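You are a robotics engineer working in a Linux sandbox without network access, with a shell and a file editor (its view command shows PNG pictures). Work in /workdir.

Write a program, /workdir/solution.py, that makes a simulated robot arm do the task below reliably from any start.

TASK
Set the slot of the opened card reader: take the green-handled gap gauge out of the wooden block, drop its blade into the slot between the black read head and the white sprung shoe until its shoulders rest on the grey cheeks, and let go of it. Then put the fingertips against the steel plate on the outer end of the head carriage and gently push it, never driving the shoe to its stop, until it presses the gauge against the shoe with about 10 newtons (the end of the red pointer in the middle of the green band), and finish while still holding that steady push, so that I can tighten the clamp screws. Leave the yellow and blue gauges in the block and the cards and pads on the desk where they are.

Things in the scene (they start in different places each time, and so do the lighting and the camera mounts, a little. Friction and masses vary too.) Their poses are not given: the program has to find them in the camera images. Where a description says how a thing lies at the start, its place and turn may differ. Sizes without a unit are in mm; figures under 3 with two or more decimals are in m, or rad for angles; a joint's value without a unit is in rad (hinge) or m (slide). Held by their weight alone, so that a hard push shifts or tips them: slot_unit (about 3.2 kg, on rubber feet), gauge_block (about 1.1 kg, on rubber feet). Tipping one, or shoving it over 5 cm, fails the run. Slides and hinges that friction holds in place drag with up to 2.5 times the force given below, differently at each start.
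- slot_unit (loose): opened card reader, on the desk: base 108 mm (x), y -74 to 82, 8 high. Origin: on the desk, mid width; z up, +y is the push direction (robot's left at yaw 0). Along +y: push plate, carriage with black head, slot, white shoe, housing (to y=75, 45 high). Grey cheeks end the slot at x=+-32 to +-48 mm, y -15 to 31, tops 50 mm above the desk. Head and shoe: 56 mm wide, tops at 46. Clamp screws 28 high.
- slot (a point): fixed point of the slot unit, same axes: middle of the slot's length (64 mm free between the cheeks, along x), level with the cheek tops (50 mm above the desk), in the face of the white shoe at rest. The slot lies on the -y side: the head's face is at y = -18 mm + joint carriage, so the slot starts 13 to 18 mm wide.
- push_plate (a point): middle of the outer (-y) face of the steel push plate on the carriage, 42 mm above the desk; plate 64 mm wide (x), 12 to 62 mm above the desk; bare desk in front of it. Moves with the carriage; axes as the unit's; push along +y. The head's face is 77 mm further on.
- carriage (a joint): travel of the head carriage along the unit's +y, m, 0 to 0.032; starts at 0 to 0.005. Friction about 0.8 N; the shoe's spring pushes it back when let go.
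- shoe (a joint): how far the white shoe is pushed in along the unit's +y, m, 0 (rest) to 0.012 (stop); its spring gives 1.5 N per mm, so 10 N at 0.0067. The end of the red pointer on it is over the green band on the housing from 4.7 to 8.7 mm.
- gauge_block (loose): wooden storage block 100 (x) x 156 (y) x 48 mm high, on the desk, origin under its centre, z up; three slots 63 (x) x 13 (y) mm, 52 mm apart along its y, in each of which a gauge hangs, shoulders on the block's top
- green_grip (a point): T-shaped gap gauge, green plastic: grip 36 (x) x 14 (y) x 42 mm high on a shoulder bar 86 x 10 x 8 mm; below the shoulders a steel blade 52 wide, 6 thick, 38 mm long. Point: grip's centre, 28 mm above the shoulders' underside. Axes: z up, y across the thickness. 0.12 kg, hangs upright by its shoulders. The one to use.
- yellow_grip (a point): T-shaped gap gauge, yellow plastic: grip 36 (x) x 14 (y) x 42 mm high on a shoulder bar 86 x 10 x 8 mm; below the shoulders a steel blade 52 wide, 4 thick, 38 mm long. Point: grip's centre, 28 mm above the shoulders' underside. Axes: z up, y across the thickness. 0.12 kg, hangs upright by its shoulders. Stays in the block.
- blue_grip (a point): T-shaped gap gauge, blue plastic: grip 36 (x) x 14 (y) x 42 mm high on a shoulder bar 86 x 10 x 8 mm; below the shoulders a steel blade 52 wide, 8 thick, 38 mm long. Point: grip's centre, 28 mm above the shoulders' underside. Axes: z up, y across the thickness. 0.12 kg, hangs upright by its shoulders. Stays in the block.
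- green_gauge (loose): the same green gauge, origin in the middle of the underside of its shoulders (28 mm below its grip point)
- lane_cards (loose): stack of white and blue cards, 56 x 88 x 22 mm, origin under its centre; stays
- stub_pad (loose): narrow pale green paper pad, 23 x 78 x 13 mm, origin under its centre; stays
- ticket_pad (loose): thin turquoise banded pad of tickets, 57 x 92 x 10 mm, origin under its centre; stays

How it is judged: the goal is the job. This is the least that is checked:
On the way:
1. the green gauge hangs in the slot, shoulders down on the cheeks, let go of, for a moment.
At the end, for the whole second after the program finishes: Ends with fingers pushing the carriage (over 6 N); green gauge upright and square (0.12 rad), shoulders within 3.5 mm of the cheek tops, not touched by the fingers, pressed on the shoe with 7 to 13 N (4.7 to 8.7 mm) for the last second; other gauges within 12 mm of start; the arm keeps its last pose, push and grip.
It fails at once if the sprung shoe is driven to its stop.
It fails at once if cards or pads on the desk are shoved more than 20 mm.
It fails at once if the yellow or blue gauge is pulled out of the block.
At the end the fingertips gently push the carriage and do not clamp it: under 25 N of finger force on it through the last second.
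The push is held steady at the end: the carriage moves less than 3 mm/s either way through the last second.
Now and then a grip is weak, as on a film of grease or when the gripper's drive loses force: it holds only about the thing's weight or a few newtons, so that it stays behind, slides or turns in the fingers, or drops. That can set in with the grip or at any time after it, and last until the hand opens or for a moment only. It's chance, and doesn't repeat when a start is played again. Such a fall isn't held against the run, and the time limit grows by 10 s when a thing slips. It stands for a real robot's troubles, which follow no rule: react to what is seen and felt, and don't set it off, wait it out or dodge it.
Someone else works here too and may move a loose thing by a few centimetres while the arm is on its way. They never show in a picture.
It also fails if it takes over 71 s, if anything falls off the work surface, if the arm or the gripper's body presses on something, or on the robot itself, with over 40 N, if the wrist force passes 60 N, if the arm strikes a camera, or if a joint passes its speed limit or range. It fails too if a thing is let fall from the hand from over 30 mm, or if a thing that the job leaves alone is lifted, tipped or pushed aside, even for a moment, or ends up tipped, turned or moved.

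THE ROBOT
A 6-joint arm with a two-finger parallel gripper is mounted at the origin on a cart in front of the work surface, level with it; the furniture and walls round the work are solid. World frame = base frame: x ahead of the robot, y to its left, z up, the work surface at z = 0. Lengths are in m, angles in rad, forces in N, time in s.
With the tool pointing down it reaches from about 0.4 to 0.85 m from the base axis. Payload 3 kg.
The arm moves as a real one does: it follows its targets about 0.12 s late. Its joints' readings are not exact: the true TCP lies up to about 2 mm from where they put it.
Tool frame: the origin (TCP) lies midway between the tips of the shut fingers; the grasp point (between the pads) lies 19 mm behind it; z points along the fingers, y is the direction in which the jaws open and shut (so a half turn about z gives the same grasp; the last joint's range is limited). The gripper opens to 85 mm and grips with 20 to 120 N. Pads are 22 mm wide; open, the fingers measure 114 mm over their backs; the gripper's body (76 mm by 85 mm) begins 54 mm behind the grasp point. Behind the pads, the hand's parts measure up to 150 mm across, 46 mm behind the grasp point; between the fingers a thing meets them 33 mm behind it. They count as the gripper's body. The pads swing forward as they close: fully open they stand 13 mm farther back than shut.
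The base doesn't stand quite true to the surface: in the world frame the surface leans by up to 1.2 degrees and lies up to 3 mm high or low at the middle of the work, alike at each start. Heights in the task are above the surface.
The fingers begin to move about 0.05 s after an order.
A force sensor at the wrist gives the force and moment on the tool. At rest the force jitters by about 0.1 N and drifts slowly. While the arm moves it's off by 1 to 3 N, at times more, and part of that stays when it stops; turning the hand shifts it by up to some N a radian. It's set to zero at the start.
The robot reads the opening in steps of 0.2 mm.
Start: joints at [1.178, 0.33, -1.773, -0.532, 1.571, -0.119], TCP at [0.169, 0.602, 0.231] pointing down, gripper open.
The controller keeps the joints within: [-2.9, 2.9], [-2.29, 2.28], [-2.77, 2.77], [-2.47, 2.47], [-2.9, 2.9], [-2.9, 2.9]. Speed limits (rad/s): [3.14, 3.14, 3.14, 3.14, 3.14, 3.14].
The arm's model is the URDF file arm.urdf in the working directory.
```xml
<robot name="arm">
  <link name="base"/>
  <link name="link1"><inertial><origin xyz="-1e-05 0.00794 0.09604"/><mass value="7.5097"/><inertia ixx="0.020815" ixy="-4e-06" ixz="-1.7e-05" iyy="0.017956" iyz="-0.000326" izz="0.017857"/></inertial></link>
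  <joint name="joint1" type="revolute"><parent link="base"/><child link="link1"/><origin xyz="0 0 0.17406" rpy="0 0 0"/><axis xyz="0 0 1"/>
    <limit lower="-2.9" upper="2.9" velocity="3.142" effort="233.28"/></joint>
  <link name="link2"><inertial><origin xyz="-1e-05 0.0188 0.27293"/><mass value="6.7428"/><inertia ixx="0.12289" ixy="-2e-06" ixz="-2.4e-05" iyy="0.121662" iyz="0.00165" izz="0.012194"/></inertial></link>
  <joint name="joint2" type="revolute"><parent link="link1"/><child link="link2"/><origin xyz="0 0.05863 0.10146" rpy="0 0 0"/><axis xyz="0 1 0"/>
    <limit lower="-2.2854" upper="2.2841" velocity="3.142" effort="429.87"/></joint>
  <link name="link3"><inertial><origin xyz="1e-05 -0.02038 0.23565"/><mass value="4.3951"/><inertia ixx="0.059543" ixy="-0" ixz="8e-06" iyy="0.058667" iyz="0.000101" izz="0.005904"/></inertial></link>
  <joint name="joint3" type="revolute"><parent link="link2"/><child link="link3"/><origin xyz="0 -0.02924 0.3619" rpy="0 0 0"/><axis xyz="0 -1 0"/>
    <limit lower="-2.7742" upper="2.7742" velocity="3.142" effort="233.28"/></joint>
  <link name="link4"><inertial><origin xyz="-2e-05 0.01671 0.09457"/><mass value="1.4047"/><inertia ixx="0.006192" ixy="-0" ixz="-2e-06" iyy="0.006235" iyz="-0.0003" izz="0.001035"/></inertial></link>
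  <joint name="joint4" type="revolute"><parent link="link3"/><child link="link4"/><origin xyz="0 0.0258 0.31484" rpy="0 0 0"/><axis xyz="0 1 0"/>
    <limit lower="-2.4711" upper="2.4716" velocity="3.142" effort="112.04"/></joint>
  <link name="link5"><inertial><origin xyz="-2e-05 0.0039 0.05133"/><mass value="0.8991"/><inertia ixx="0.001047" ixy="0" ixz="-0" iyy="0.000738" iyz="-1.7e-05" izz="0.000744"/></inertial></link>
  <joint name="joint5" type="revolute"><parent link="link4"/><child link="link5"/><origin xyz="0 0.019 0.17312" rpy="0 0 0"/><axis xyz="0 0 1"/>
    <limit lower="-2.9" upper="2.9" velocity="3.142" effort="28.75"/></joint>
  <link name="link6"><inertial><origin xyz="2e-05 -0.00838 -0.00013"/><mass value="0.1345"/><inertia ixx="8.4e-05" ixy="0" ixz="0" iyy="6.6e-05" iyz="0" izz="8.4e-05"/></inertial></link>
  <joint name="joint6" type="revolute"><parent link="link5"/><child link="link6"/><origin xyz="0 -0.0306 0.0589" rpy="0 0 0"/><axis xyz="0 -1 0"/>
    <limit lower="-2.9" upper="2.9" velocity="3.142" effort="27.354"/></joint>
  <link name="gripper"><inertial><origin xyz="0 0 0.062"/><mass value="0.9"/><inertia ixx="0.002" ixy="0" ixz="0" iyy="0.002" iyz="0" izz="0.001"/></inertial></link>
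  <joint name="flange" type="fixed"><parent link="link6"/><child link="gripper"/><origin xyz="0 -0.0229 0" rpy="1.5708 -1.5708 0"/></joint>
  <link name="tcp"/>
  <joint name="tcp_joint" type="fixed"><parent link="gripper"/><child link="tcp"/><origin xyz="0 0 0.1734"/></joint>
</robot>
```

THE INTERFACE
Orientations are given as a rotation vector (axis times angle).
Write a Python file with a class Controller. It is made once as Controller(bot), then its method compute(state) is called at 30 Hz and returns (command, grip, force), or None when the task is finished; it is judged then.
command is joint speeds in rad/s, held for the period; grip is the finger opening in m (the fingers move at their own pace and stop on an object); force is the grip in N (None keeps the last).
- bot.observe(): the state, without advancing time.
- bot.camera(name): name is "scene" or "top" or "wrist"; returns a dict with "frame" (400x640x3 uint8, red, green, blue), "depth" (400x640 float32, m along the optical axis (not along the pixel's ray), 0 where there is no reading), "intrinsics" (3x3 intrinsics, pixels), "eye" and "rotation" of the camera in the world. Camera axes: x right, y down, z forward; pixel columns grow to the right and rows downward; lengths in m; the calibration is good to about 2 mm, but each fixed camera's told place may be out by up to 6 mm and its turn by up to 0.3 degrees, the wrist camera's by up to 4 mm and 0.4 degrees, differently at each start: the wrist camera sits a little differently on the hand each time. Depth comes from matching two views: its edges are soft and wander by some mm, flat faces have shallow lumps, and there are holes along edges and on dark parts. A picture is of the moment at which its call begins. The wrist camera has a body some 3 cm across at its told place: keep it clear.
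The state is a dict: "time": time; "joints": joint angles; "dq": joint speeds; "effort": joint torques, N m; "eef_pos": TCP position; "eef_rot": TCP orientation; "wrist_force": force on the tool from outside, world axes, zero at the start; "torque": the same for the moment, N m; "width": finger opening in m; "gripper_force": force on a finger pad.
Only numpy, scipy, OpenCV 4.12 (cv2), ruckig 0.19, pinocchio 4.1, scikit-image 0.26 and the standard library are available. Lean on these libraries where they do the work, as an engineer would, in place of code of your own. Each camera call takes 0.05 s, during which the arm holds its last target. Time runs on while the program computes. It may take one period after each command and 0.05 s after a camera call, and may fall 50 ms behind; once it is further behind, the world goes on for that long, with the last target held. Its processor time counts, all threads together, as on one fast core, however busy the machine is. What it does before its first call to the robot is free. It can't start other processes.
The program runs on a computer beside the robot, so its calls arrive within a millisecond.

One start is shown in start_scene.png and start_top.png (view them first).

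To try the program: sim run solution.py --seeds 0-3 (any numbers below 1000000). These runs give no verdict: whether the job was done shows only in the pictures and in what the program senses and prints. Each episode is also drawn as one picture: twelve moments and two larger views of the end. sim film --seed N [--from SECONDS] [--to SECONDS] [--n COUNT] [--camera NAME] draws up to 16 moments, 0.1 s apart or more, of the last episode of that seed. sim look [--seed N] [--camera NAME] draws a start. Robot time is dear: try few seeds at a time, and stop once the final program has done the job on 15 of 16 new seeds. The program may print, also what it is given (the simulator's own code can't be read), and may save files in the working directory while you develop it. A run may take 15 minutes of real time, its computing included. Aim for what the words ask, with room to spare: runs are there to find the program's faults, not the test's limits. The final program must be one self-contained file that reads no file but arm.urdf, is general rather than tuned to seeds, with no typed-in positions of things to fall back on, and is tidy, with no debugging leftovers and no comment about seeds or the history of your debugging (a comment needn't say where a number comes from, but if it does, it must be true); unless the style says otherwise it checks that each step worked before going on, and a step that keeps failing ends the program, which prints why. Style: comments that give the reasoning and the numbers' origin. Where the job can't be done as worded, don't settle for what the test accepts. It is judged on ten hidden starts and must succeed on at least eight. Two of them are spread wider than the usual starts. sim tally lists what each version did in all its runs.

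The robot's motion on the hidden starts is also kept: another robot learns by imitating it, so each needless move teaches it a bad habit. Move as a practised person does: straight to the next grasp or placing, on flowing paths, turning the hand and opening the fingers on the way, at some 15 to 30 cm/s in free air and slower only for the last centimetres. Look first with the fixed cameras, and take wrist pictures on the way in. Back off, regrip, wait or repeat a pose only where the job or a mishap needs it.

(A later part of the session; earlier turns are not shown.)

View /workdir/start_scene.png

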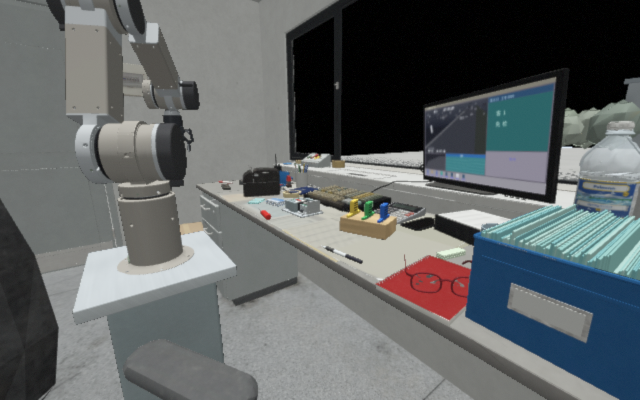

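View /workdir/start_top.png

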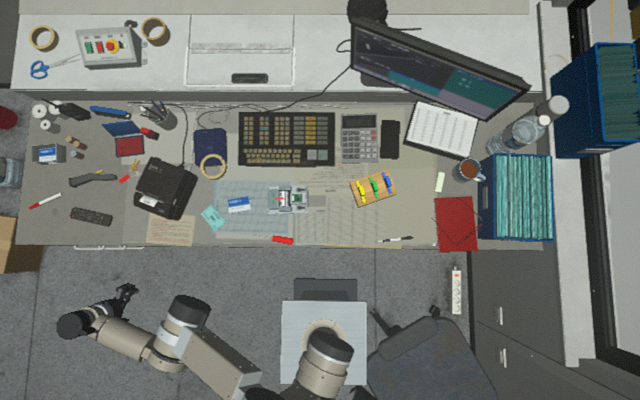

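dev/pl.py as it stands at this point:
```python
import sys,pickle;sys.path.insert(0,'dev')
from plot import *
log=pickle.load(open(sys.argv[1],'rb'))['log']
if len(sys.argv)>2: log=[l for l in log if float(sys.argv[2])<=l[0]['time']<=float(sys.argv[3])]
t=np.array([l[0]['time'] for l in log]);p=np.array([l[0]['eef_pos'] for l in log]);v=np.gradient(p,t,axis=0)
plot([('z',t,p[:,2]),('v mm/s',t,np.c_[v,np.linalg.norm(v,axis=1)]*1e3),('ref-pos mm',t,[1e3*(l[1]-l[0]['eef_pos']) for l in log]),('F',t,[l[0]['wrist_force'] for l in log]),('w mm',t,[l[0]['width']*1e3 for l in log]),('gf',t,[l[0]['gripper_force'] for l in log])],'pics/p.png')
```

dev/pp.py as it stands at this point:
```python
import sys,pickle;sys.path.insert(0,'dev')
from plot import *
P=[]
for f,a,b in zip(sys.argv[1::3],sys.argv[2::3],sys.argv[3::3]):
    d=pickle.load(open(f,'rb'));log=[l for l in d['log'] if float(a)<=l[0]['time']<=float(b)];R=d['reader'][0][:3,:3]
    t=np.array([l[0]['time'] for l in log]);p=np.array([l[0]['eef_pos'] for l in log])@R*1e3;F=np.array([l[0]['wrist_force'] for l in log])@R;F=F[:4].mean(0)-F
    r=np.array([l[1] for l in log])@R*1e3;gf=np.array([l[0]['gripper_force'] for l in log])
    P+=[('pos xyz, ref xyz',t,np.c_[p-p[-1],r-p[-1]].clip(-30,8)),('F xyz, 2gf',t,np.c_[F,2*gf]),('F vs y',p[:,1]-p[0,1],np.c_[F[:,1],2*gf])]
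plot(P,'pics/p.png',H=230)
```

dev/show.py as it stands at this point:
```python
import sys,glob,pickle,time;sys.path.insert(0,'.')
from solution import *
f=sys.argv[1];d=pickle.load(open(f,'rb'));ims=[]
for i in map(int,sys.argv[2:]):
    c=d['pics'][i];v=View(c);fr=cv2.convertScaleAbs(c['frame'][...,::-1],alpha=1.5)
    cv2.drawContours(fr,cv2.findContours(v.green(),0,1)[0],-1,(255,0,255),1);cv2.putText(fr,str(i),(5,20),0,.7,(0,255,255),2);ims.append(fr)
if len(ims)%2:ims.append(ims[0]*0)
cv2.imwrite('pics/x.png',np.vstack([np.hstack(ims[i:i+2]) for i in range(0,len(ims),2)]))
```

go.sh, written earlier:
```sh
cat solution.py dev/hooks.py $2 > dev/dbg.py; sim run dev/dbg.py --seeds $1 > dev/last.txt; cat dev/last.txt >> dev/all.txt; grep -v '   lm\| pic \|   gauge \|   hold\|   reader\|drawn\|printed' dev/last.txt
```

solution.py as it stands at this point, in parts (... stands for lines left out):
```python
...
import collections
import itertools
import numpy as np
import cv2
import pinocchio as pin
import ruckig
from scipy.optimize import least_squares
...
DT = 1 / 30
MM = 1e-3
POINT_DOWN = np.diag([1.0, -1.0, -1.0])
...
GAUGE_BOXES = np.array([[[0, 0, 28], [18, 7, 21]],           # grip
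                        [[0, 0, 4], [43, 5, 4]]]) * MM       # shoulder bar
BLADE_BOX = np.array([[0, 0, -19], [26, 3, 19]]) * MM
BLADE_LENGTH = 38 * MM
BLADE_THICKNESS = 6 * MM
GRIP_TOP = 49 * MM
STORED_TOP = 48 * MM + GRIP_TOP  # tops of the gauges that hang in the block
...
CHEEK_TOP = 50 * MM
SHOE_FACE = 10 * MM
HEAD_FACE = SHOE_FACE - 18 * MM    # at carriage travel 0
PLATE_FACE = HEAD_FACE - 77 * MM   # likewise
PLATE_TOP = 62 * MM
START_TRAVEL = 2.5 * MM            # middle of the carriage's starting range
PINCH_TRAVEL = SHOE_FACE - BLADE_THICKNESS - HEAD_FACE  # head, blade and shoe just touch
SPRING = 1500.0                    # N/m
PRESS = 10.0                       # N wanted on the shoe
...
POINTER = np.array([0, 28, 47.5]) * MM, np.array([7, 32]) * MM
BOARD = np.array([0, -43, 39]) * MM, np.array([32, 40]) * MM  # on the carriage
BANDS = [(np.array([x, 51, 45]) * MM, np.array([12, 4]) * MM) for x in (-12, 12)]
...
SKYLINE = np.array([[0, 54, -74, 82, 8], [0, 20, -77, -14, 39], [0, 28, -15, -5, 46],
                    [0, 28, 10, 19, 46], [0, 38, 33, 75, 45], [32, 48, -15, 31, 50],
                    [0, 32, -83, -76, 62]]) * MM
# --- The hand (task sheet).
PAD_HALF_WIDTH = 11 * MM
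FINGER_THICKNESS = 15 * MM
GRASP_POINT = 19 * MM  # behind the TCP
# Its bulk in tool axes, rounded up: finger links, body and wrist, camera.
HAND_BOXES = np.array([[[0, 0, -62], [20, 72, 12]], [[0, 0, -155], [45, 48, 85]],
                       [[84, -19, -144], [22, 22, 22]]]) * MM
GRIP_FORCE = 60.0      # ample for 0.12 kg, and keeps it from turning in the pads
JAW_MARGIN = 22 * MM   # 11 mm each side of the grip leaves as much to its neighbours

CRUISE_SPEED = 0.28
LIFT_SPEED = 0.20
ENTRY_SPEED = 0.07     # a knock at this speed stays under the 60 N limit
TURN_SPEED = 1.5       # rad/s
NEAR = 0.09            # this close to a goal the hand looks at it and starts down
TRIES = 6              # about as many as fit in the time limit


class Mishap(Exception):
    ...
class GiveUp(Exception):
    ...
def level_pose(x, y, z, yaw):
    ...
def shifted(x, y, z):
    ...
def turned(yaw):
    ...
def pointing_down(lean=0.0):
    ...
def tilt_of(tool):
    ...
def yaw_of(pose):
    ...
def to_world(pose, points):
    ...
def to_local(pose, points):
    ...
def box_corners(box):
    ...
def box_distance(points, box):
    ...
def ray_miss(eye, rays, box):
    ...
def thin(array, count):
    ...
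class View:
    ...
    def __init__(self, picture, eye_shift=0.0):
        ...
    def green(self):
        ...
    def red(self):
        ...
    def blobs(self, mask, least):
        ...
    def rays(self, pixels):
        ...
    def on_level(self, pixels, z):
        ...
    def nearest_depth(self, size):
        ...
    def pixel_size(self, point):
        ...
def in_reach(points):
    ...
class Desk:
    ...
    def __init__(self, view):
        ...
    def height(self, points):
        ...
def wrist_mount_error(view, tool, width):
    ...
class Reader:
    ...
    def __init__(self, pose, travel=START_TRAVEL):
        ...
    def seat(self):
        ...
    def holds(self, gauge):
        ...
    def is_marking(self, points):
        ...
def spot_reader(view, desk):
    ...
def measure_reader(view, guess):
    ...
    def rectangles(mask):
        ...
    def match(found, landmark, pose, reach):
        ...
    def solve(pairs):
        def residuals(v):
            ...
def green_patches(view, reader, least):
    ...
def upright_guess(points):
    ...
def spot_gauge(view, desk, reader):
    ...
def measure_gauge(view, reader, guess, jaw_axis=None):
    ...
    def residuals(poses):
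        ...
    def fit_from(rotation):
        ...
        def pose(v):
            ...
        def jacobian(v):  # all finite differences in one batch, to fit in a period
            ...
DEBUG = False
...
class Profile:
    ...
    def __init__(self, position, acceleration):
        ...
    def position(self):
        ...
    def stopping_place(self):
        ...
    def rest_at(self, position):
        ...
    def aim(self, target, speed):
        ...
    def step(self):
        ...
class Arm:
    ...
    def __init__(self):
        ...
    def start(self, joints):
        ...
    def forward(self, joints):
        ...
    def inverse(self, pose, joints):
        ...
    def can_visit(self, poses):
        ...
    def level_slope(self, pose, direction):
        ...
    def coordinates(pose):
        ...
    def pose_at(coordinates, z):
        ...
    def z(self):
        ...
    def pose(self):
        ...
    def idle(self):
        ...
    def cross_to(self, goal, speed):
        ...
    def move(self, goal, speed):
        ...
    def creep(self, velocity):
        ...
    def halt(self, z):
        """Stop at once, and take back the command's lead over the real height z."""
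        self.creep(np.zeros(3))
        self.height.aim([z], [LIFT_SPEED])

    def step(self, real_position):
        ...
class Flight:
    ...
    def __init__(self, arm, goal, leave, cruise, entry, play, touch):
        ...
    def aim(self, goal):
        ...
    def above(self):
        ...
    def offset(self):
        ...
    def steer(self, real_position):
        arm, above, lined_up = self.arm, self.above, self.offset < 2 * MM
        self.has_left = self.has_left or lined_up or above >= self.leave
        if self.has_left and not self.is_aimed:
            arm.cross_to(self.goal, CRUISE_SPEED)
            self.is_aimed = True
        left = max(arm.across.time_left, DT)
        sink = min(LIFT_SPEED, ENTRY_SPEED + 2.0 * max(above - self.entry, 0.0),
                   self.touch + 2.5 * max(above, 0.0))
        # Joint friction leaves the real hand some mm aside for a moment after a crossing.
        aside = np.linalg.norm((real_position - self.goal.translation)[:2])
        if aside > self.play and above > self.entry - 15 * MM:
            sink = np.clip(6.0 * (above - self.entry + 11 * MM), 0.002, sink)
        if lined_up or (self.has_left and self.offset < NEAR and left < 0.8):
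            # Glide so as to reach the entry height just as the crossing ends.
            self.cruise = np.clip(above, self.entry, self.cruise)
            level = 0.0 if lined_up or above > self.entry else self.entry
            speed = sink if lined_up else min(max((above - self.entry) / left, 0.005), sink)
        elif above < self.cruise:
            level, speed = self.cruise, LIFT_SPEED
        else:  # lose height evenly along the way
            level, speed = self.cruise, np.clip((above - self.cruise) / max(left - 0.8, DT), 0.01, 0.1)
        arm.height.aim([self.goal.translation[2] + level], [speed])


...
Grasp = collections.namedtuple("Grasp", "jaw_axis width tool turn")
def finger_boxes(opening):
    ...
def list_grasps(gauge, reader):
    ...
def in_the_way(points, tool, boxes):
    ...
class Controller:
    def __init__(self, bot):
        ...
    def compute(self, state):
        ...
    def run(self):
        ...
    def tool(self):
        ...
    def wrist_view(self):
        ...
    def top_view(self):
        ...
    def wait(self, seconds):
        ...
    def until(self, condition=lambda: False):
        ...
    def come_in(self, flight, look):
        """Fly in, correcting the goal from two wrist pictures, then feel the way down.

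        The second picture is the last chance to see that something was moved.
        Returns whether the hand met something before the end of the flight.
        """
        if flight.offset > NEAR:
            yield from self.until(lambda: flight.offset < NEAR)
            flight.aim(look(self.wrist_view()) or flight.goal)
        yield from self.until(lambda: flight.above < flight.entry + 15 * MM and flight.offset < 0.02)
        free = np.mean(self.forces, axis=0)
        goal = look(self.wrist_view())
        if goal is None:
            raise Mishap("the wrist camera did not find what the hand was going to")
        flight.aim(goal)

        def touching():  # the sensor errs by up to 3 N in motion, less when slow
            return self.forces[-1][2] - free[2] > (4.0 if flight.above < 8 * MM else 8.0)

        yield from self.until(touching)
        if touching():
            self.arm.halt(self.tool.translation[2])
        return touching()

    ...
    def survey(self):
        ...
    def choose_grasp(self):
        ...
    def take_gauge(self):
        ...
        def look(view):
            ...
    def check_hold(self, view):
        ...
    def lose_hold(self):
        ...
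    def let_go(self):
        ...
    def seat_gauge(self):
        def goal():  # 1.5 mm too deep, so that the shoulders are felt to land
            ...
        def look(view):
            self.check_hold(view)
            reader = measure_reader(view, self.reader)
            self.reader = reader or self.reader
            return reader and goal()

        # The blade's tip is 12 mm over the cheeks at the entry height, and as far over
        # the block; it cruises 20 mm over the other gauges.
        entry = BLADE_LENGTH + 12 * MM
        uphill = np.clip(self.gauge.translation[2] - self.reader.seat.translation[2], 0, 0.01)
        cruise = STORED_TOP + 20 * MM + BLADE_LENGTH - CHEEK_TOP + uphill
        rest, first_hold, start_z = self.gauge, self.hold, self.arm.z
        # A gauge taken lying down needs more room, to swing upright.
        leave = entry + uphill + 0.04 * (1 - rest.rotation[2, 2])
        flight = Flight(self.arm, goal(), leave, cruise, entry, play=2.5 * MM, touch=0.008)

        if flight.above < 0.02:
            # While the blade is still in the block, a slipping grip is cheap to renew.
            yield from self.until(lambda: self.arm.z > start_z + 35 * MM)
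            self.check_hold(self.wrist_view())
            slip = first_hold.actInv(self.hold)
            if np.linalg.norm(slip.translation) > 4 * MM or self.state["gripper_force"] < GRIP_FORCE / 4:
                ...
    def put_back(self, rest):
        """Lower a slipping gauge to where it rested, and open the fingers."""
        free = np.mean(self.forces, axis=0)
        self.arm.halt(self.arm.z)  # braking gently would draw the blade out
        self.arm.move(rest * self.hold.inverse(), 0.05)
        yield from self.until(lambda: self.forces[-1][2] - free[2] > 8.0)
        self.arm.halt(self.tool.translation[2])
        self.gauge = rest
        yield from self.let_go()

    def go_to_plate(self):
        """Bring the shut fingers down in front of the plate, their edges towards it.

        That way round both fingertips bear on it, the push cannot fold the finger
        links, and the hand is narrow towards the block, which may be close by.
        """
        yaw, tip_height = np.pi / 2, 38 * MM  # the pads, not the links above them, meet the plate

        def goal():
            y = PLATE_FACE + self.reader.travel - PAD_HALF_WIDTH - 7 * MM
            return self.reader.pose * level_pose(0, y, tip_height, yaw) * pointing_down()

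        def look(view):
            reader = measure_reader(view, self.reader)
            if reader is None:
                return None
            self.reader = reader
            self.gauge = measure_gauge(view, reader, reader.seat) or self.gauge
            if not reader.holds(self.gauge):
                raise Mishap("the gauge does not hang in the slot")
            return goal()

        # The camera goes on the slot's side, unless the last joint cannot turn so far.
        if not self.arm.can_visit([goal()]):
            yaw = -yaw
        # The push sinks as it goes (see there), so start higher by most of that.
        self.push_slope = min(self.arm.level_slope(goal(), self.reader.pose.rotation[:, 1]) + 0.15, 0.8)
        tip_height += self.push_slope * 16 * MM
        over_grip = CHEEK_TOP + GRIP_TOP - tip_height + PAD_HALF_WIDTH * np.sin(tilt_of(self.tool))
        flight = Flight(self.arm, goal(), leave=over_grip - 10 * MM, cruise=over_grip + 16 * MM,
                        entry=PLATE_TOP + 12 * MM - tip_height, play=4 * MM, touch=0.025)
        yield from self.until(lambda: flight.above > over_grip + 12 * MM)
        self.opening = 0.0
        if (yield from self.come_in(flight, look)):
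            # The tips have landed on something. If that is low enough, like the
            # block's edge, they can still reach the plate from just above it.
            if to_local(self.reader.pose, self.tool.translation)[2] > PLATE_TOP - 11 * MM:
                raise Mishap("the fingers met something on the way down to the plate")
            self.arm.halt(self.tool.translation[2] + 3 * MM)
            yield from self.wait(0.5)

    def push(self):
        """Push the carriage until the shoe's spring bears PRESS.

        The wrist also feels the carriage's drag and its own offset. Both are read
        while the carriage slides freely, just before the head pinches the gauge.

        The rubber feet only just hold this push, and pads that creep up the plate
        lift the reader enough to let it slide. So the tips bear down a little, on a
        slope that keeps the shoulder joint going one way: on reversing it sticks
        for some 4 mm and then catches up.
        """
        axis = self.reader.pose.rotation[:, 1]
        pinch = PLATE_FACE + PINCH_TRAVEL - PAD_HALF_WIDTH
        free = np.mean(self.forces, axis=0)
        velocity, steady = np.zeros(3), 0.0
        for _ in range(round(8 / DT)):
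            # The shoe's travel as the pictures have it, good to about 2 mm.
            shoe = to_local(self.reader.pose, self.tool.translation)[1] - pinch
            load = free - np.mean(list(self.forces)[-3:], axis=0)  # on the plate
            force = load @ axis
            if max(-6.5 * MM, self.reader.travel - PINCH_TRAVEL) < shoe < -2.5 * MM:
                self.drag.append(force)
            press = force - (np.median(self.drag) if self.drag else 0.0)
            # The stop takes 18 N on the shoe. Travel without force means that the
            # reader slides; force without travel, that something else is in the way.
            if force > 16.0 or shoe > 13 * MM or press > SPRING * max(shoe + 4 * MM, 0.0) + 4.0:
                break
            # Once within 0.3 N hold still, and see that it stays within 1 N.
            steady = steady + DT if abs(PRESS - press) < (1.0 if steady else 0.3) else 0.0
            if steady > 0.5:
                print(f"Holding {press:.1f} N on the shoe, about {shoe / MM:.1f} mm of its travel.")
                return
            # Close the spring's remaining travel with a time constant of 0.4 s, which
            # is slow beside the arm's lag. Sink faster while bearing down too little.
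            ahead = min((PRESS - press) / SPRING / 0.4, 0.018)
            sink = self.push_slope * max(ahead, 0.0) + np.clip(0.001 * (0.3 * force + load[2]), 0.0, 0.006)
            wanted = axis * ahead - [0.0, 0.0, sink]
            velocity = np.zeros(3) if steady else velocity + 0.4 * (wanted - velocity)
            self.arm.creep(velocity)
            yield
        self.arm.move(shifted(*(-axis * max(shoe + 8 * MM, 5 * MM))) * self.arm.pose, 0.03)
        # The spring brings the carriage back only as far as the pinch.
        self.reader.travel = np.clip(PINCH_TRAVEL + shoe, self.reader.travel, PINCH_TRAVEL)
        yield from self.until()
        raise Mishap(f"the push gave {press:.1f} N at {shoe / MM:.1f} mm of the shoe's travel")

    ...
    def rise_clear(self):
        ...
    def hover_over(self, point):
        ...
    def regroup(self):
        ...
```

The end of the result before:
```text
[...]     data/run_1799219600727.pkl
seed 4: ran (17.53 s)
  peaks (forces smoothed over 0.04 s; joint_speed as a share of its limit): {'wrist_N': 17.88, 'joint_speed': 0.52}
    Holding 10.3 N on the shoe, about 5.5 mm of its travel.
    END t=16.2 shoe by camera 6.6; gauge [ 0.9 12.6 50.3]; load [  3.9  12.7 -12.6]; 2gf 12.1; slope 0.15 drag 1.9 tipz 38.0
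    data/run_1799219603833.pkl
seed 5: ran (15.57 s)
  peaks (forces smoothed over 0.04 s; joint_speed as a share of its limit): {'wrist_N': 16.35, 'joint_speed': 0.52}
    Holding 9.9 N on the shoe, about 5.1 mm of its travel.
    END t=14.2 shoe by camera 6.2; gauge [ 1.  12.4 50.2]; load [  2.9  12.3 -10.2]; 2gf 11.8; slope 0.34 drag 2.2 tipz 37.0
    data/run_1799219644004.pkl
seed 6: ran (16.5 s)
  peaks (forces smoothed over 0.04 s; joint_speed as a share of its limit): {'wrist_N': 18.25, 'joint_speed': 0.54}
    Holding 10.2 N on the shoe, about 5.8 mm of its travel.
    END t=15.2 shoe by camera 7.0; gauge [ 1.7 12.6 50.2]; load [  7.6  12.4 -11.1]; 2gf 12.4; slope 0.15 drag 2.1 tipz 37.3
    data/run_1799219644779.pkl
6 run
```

```bash
cd /workdir; grep -A32 '^seed 1' dev/last.txt | grep -v ' lm'; python3 dev/pl.py data/run_1799219641627.pkl 4 11
```

View /workdir/pics/p.png

```text
seed 1: ran (21.07 s, 0.05 s of it while the program computed)
  peaks (forces smoothed over 0.04 s; joint_speed as a share of its limit): {'wrist_N': 49.9, 'joint_speed': 0.53}
  printed:
     pic 0 top 0.0 [169. 601. 231.]
     pic 1 wrist 0.05 [169. 601. 231.]
     pic 2 wrist 3.5 [ 536. -151.  186.]
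       gauge None 0.31 [ 590.5 -261.    53.6] [0.3, 0.1, 171.4]
     pic 3 wrist 4.12 [ 586. -254.  148.]
       gauge None 0.5 [ 590.7 -261.9   55.3] [0.5, -0.1, 171.9]
     pic 4 wrist 5.7 [ 591. -262.   68.]
       gauge 1 0.56 [ 590.4 -262.    55. ] [0.6, -0.3, 171.9]
       hold [-0.7 -0.  13. ] 0.3
     pic 5 wrist 6.12 [ 589. -261.   80.]
       gauge 1 0.57 [ 588.9 -260.9   59.7] [0.4, -0.1, 171.9]
       hold [-0.  -0.  20.4] 0.3
    At 6.9 s the grip was weak, so the gauge was put back.
     pic 6 wrist 7.83 [ 590. -262.  140.]
     pic 7 top 7.88 [ 590. -263.  141.]
       gauge None 0.42 [ 593.2 -264.8   55.3] [1.5, 0.0, 173.6]
     pic 8 wrist 8.18 [ 591. -263.  141.]
       gauge None 0.46 [ 592.9 -264.7   55.4] [1.4, -0.4, 173.5]
     pic 9 wrist 9.63 [ 593. -265.   68.]
       gauge 1 0.58 [ 593.  -264.8   55.2] [1.5, -0.7, 173.5]
       hold [-0.2 -0.  12.8] 0.3
     pic 10 wrist 10.05 [ 591. -263.   80.]
       gauge 1 0.58 [ 590.9 -263.6   67.2] [1.3, -0.7, 173.6]
       hold [-0.2  0.  13. ] 0.1
     pic 11 wrist 11.63 [536.  22. 170.]
       gauge 1 0.58 [535.5  21.4 156.6] [0.6, -0.8, -166.9]
       hold [-0.2 -0.  12.9] 0.3
--
seed 1 drawn, picture: /workdir/pics/film_21_1.png
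seed 2 drawn, picture: /workdir/pics/film_21_2.png
seed 3 drawn, picture: /workdir/pics/film_21_3.png
seed 4 drawn, picture: /workdir/pics/film_21_4.png
seed 5 drawn, picture: /workdir/pics/film_21_5.png
seed 6 drawn, picture: /workdir/pics/film_21_6.png
6 run
```

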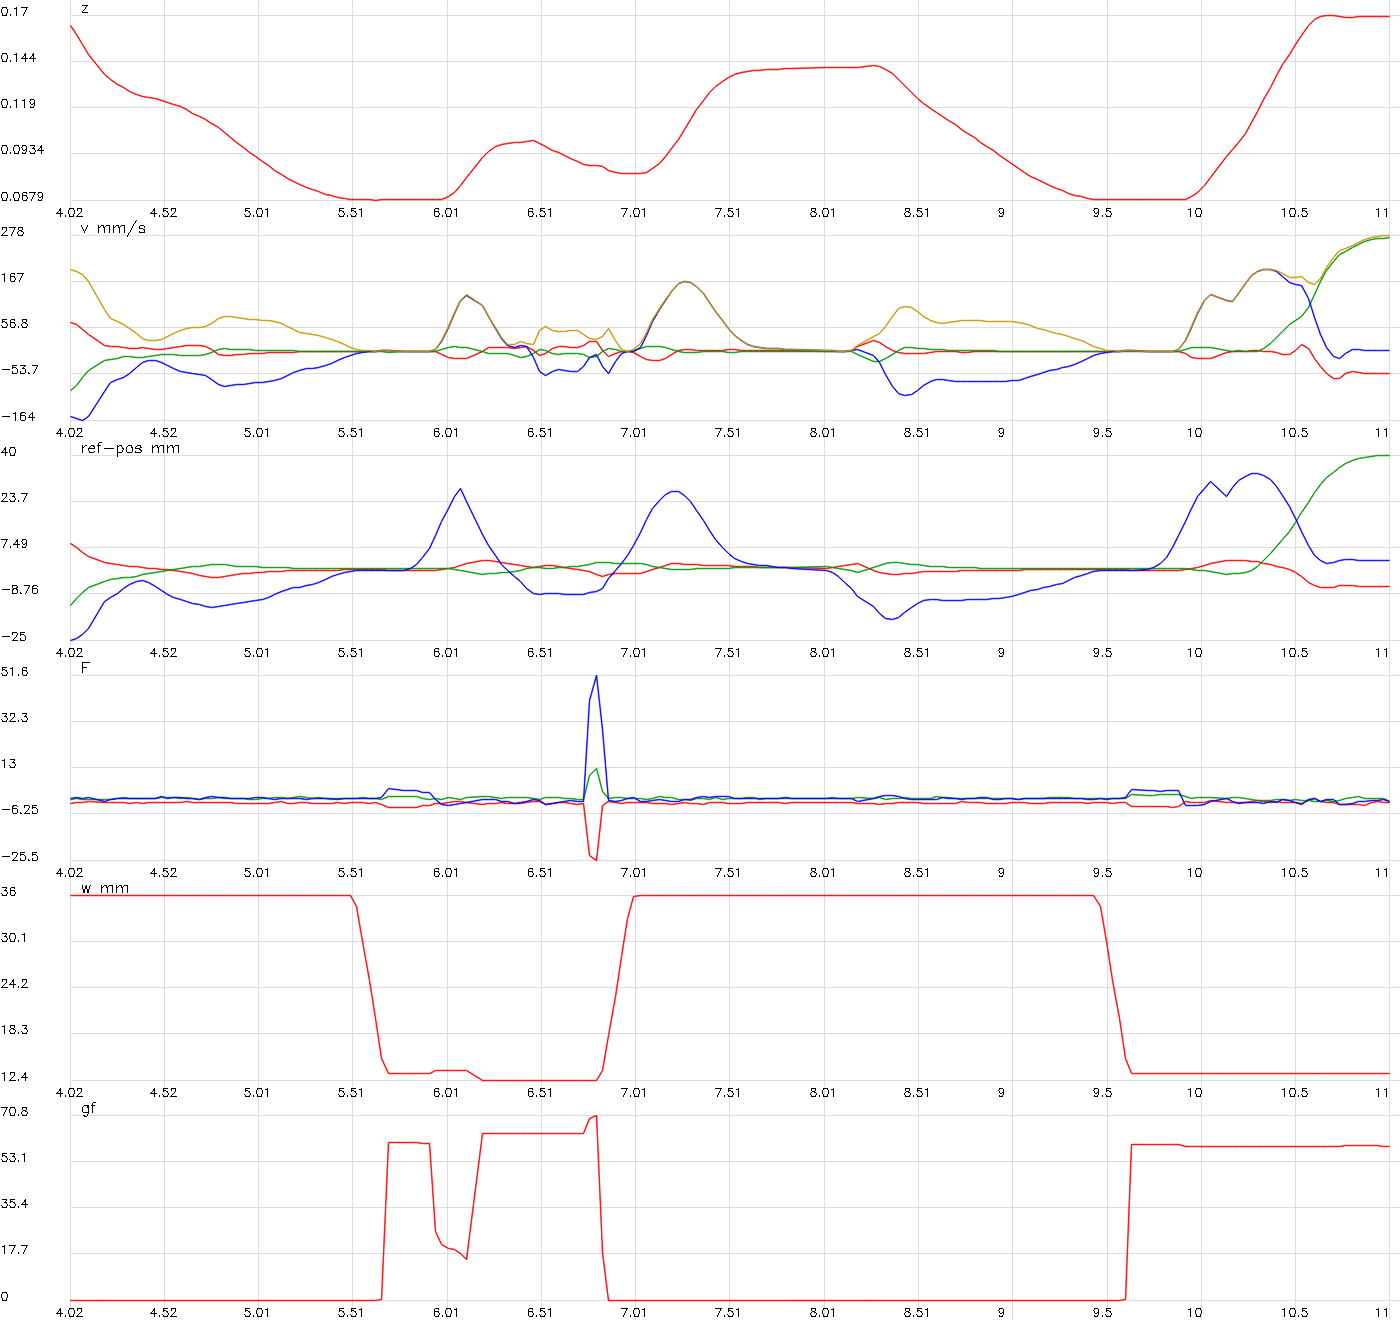

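```bash
cd /workdir; python3 - <<'E'
s=open('solution.py').read()
def rep(a,b):
    global s
    assert s.count(a)==1,(a,s.count(a));s=s.replace(a,b)
rep("GRIP_FORCE = 60.0      # ample for 0.12 kg, and keeps it from turning in the pads",
"GRIP_FORCE = 22.0      # ample for 0.12 kg, yet the pads slip before a knock reaches 60 N")
rep("ENTRY_SPEED = 0.07     # a knock at this speed stays under the 60 N limit","ENTRY_SPEED = 0.05     # a knock gives about 1 N per mm/s, and the limit is 60 N")
rep('''        self.creep(np.zeros(3))
        self.height.aim([z], [LIFT_SPEED])''','''        self.creep(np.zeros(3))
        self.height.rest_at([z])''')
rep("self.offset < 2 * MM\n","self.offset < self.play\n")
rep('''            # Glide so as to reach the entry height just as the crossing ends.
''','''            # Glide so as to reach the entry height as the crossing ends; its last
            # 0.15 s cover only 2 mm.
''')
rep("min(max((above - self.entry) / left, 0.005), sink)","min(max((above - self.entry) / max(left - 0.15, DT), 0.005), sink)")
rep("left = max(arm.across.time_left, DT)","left = arm.across.time_left")
rep('''        free = np.mean(self.forces, axis=0)
        self.arm.halt(self.arm.z)  # braking gently would draw the blade out
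        self.arm.move(rest * self.hold.inverse(), 0.05)
        yield from self.until(lambda: self.forces[-1][2] - free[2] > 8.0)
''','''        self.arm.halt(self.tool.translation[2] + 10 * MM)  # braking gently would draw the blade out
        yield from self.wait(0.25)
        self.check_hold(self.wrist_view())  # it will have slid further meanwhile
        free = np.mean(self.forces, axis=0)
        self.arm.move(rest * self.hold.inverse(), 0.025)
        yield from self.until(lambda: self.forces[-1][2] - free[2] > 4.0)
''')
rep(''' or self.state["gripper_force"] < GRIP_FORCE / 4:''',''' or self.state["gripper_force"] < GRIP_FORCE / 2:''')
rep('''            self.arm.halt(self.tool.translation[2] + 3 * MM)
''','''            self.arm.move(shifted(0, 0, 4 * MM) * self.arm.pose, ENTRY_SPEED)
''')
rep('''            sink = self.push_slope * max(ahead, 0.0) + np.clip(0.001 * (0.3 * force + load[2]), 0.0, 0.006)
''','''            bearing = -load[2]
            sink = np.clip(0.001 * (0.3 * force - bearing), 0.0, 0.006)
            if bearing < 3.0:
                sink += self.push_slope * max(ahead, 0.0)
''')
rep("is slow beside the arm's lag. Sink faster while bearing down too little.","is slow beside the arm's lag. Sink only while bearing down too little.")
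rep("self.push_slope * 16 * MM","self.push_slope * 12 * MM")
open('solution.py','w').write(s)
E
bash dev/go.sh 7-14
```

```text
seed 7: ran (17.17 s, 0.07 s of it while the program computed)
  peaks (forces smoothed over 0.04 s; joint_speed as a share of its limit): {'wrist_N': 16.3, 'joint_speed': 0.54}
    Holding 10.2 N on the shoe, about 6.0 mm of its travel.
    END t=15.8 shoe by camera 6.7; gauge [ 1.  12.7 50.4]; load [ 8.7 12.5 -6.2]; 2gf 12.3; slope 0.15 drag 2.1 tipz 37.4
    data/run_1799219762739.pkl
seed 8: ran (16.86 s, 0.06 s of it while the program computed)
  peaks (forces smoothed over 0.04 s; joint_speed as a share of its limit): {'wrist_N': 17.84, 'joint_speed': 0.53}; upsets: ['slot_unit was moved 16 mm at 7.4 s']
    Holding 10.0 N on the shoe, about 7.9 mm of its travel.
    END t=15.4 shoe by camera 9.0; gauge [ 0.9 14.5 50.1]; load [  4.9  12.4 -11.6]; 2gf 12.2; slope 0.15 drag 2.1 tipz 37.5
    data/run_1799219773891.pkl
seed 9: ran (16.51 s, 0.28 s of it while the program computed)
  peaks (forces smoothed over 0.04 s; joint_speed as a share of its limit): {'wrist_N': 13.36, 'joint_speed': 0.53}; upsets: ['slot_unit was moved 22 mm at 2.8 s']
    Holding 10.0 N on the shoe, about 5.1 mm of its travel.
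    END t=15.1 shoe by camera 6.4; gauge [ 2.1 12.2 50.3]; load [ 0.6 10.8 -7.5]; 2gf 11.1; slope 0.21 drag 1.2 tipz 37.7
    data/run_1799219773618.pkl
seed 10: ran (16.65 s, 0.12 s of it while the program computed)
  peaks (forces smoothed over 0.04 s; joint_speed as a share of its limit): {'wrist_N': 16.21, 'joint_speed': 0.54}
    Holding 10.0 N on the shoe, about 5.6 mm of its travel.
    END t=15.3 shoe by camera 6.9; gauge [ 1.1 12.9 51.1]; load [ 8.4 12.4 -6.2]; 2gf 12.3; slope 0.15 drag 2.3 tipz 36.9
    data/run_1799219767158.pkl
seed 11: ran (17.33 s)
  peaks (forces smoothed over 0.04 s; joint_speed as a share of its limit): {'wrist_N': 15.93, 'joint_speed': 0.54}
    Holding 9.9 N on the shoe, about 7.3 mm of its travel.
    END t=16.0 shoe by camera 8.6; gauge [ 2.  14.5 50.9]; load [  3.5  11.4 -10.3]; 2gf 11.7; slope 0.15 drag 1.6 tipz 37.0
    data/run_1799219805672.pkl
seed 12: ran (17.57 s)
  peaks (forces smoothed over 0.04 s; joint_speed as a share of its limit): {'wrist_N': 18.46, 'joint_speed': 0.53}
    Holding 10.0 N on the shoe, about 5.9 mm of its travel.
    END t=16.2 shoe by camera 7.0; gauge [ 1.  12.7 50.2]; load [  4.9  12.8 -12.6]; 2gf 12.2; slope 0.15 drag 2.2 tipz 37.8
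    data/run_1799219808314.pkl
seed 13: ran (17.5 s)
  peaks (forces smoothed over 0.04 s; joint_speed as a share of its limit): {'wrist_N': 15.91, 'joint_speed': 0.53}; upsets: ['slot_unit was moved 32 mm at 2.6 s']
    Holding 10.1 N on the shoe, about 5.3 mm of its travel.
    END t=16.1 shoe by camera 6.7; gauge [ 0.7 12.3 50.6]; load [ 6.6 12.3 -8.3]; 2gf 11.8; slope 0.15 drag 1.8 tipz 36.6
    data/run_1799219810873.pkl
seed 14: ran (16.6 s)
  peaks (forces smoothed over 0.04 s; joint_speed as a share of its limit): {'wrist_N': 14.07, 'joint_speed': 0.53}
    Holding 10.0 N on the shoe, about 6.6 mm of its travel.
    END t=15.2 shoe by camera 7.9; gauge [ 1.6 13.5 50.5]; load [ 1.1 11.8 -8. ]; 2gf 11.4; slope 0.23 drag 1.8 tipz 37.6
    data/run_1799219814871.pkl
8 run
```

```bash
cd /workdir; python3 dev/pp.py data/run_1799219773891.pkl 12.4 15.4 data/run_1799219805672.pkl 13 16; cp pics/p.png pics/p1.png;  python3 dev/pp.py data/run_1799219762739.pkl 12.8 15.8 data/run_1799219814871.pkl 12.2 15.2
```

View /workdir/pics/p1.png

View /workdir/pics/p.png

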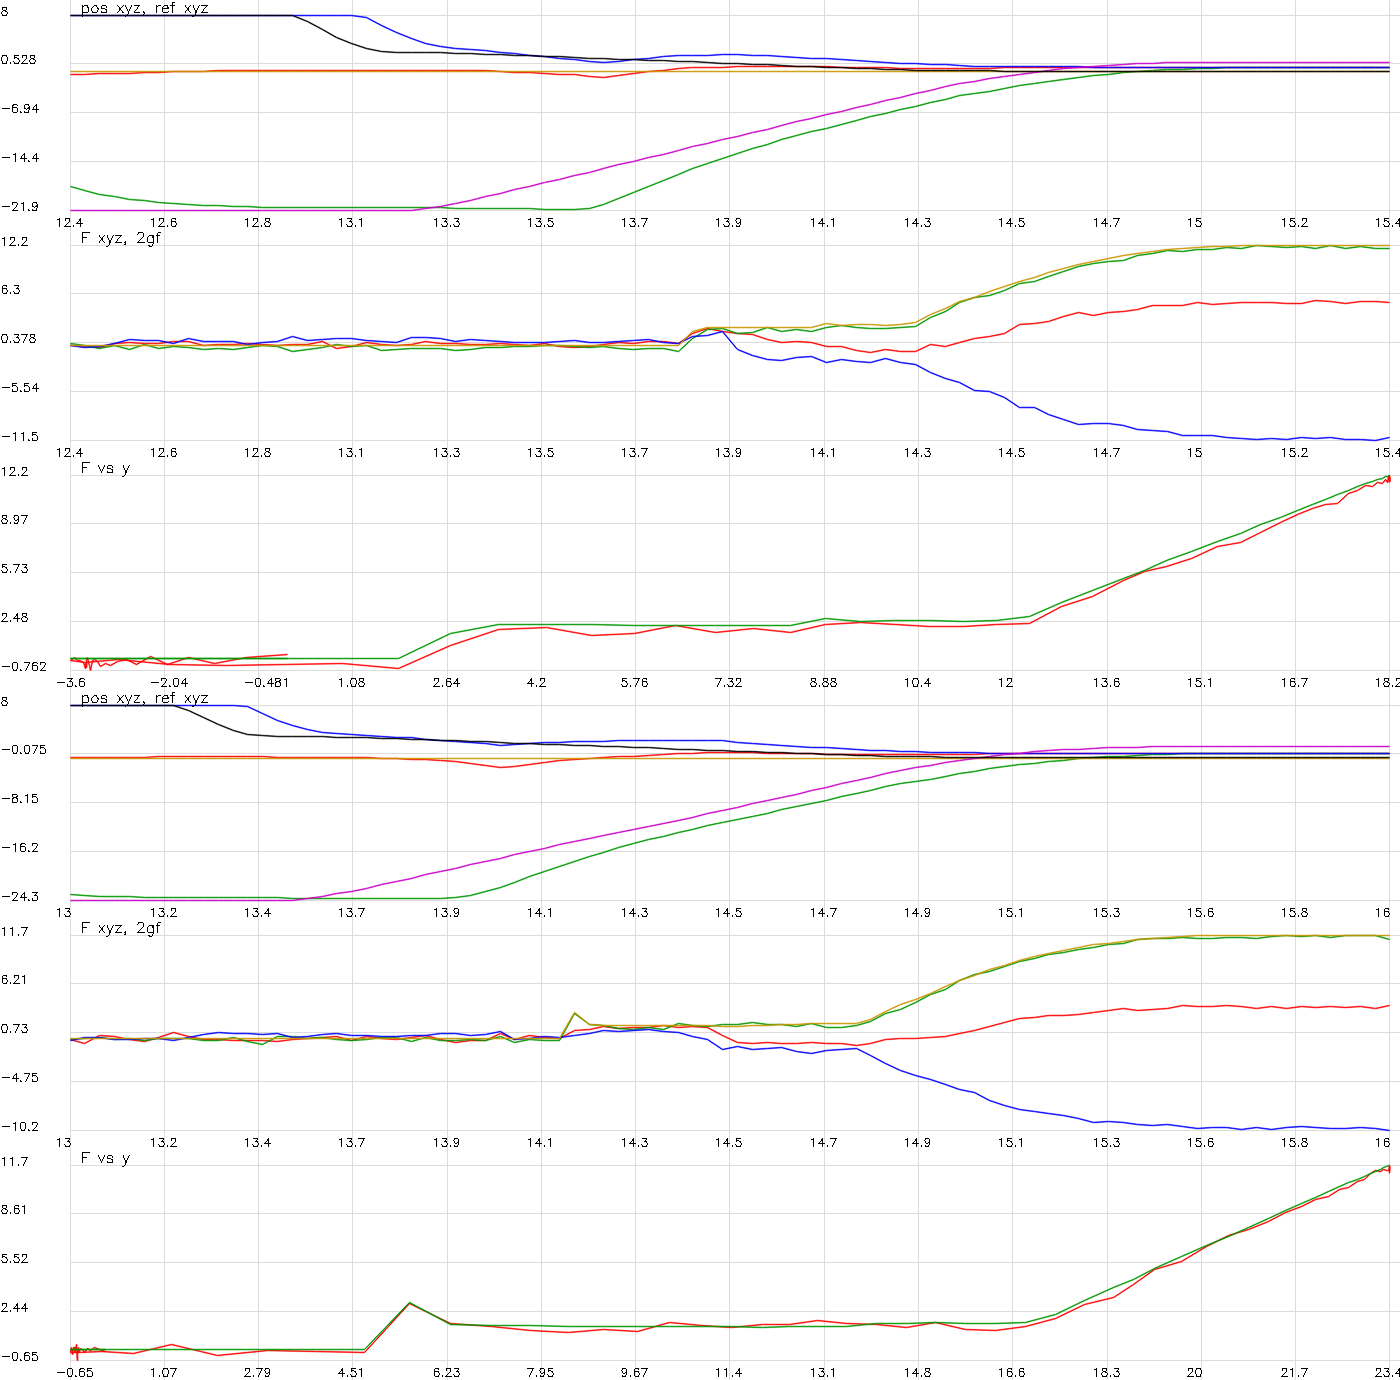

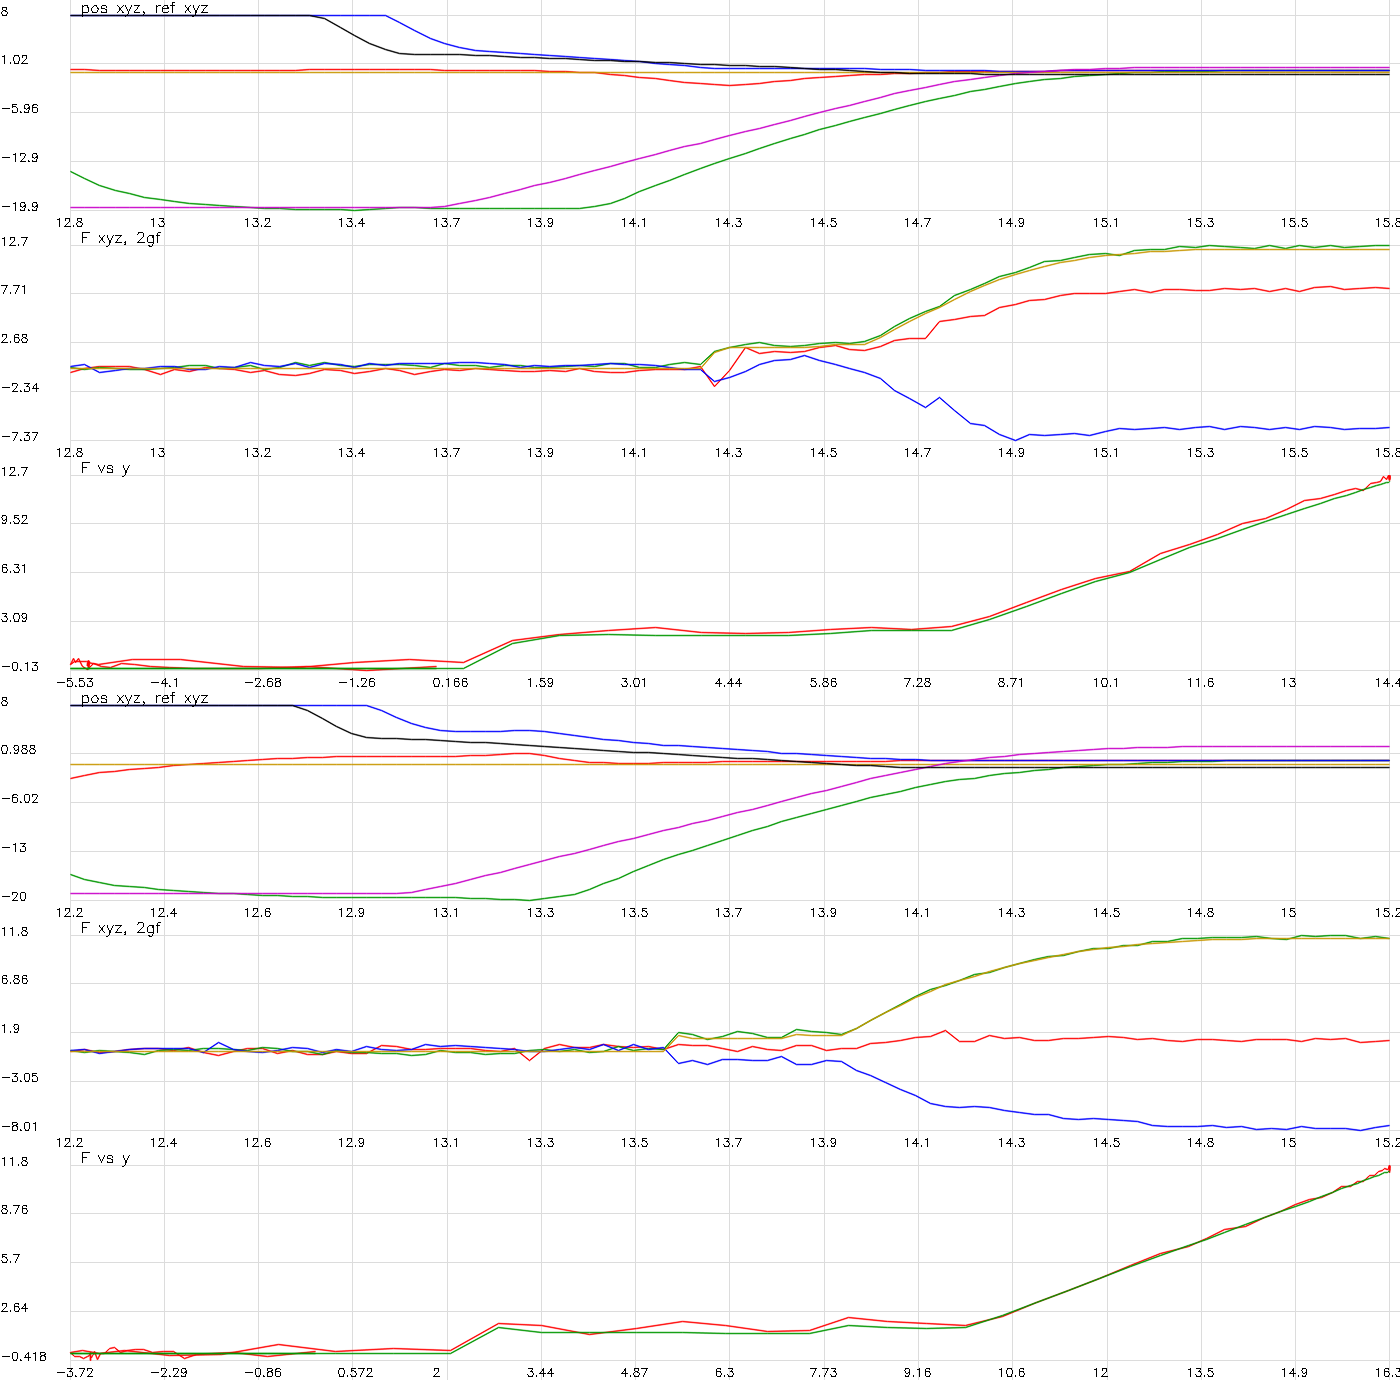

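```bash
cd /workdir; for s in 8 11; do awk "/^seed $s: /{f=1} f{print} /data\/run/{if(f)exit}" dev/last.txt | tail -n 38; done; python3 dev/show.py data/run_1799219773891.pkl 6 7 9 10
```

View /workdir/pics/x.png

```text
       hold [-0.3  0.  12.5] 0.6
     pic 6 wrist 7.27 [513.  67. 169.]
       gauge 1 0.56 [512.8  66.7 156.7] [0.8, -0.3, 163.5]
       hold [-0.3  0.  12.6] 0.5
       lm [31.8 38.4] [-3.3  1.6  2.3]
       lm [ 8.4 33.6] [-1.6 -1.   1.4]
       lm [ 5.7 12.8] [ 0.4 -0.1  0.1]
       lm [ 5.7 13. ] [ 0.4 -0.5  0.3]
       reader 4 [506.5 180.5   6.4] -17.83 2.78 1.25
     pic 7 wrist 7.82 [508. 174. 140.]
       gauge 1 0.74 [507.9 173.6 127.9] [0.5, 0.2, 163.1]
       hold [-0.2 -0.  12.6] 0.4
       lm [ 7.7 32.8] [ 4.8 14.5 -0.9]
       lm [ 4.8 12.4] [0.4 0.2 0.7]
       lm [ 4.7 12.3] [ 0.3 -0.1  0.7]
       reader 3 [515.4 192.9   6. ] -17.99 2.78 0.71
     pic 8 wrist 9.97 [517. 195.  69.]
       gauge 1 0.54 [516.8 195.5  56.1] [-0.1, -0.1, 162.0]
       hold [-0.3 -0.  12.5] 0.6
     pic 9 wrist 11.35 [501. 160. 119.]
       lm [31.9 39.7] [0.5 2.5 0.3]
       lm [ 7.7 33. ] [ 0.  -0.9 -0.5]
       lm [ 5.  12.9] [0.1 0.2 0.1]
       lm [ 4.8 13. ] [0.1 0.1 0.3]
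       reader 4 [515.4 192.    6. ] -17.63 3.25 0.69
       gauge None 0.28 [516.6 194.5  55.6] [-0.7, -0.7, -17.8]
     pic 10 wrist 11.93 [491. 120. 104.]
       lm [31.7 39.8] [-0.1  3.4  0.3]
       lm [ 8.1 29.5] [-0.1 -1.5 -0.4]
       reader 2 [514.9 190.6   6. ] -17.85 4.97 1.68
       gauge None 0.24 [516.7 194.8  56. ] [-0.1, -0.4, -18.1]
    Holding 10.0 N on the shoe, about 7.9 mm of its travel.
     pic 11 wrist 15.45 [492. 118.  43.]
       lm [31.8 39.6] [ 0.5 21.   0.2]
       reader 1 [520.3 205.6   6.2] -17.93 4.97 0.24
       gauge None 0.3 [520.2 204.1  56. ] [0.2, -0.5, -17.9]
    END t=15.4 shoe by camera 9.0; gauge [ 0.9 14.5 50.1]; load [  4.9  12.4 -11.6]; 2gf 12.2; slope 0.15 drag 2.1 tipz 37.5
    data/run_1799219773891.pkl
       hold [-1.1 -0.  12.2] 0.2
     pic 5 wrist 6.28 [ 527. -248.   78.]
       gauge 1 0.59 [ 526.  -249.4   65.9] [1.7, -0.2, -146.6]
       hold [-1.1 -0.  12.3] 0.3
     pic 6 wrist 7.83 [498.  17. 172.]
       gauge 1 0.56 [497.   17.4 159.9] [0.7, -0.3, 176.5]
       hold [-1.  -0.  12.2] 0.3
       lm [ 8.5 32.4] [ 4.8  4.9 -6.7]
       reader 1 [487.2 128.1   1.7] -19.3 2.5 0.78
     pic 7 wrist 8.35 [492. 117. 144.]
       gauge 1 0.66 [490.8 117.  131.4] [0.2, -0.0, 162.7]
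       hold [-1.1 -0.  12.3] 0.3
       lm [ 8.1 32.1] [ 0.8 -2.1  0.2]
       lm [ 4.4 12.8] [0.5 0.2 0.7]
       lm [ 4.9 12.2] [ 0.5 -0.6  0.5]
       reader 3 [487.6 125.6   2.4] -18.47 2.5 0.87
     pic 8 wrist 10.3 [490. 128.  65.]
       gauge 1 0.58 [489.1 128.   53.1] [-0.1, -0.2, 161.5]
       hold [-1.1 -0.  12.1] 0.7
     pic 9 wrist 11.68 [474.  92. 115.]
       lm [32.  39.4] [-0.  -0.4  0.5]
       lm [ 7.8 32.6] [-0.8 -1.3 -0.3]
       lm [ 5.8 13.6] [-0.1  0.1  0.1]
       lm [ 5.3 14. ] [0.2 0.  0. ]
       reader 4 [486.7 124.6   2.5] -17.73 0.8 1.29
       gauge None 0.38 [488.6 127.   53. ] [-1.0, -0.2, -17.8]
     pic 10 wrist 12.27 [463.  51. 100.]
       lm [31.6 39.7] [-0.4  1.5  0.3]
       lm [ 9.  30.3] [ 0.1 -0.6 -0.3]
       reader 2 [486.4 124.1   2.5] -17.94 2.03 1.84
       gauge None 0.31 [488.8 127.7  52.9] [0.3, -0.4, -17.9]
    Holding 9.9 N on the shoe, about 7.3 mm of its travel.
     pic 11 wrist 15.98 [464.  51.  39.]
       lm [32. 40.] [ 0.5 20.6  0.7]
       reader 1 [493.1 141.5   3.2] -18.57 2.03 0.02
       gauge None 0.23 [492.8 137.3  53.4] [0.3, -1.1, -18.6]
    END t=16.0 shoe by camera 8.6; gauge [ 2.  14.5 50.9]; load [  3.5  11.4 -10.3]; 2gf 11.7; slope 0.15 drag 1.6 tipz 37.0
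    data/run_1799219805672.pkl
```

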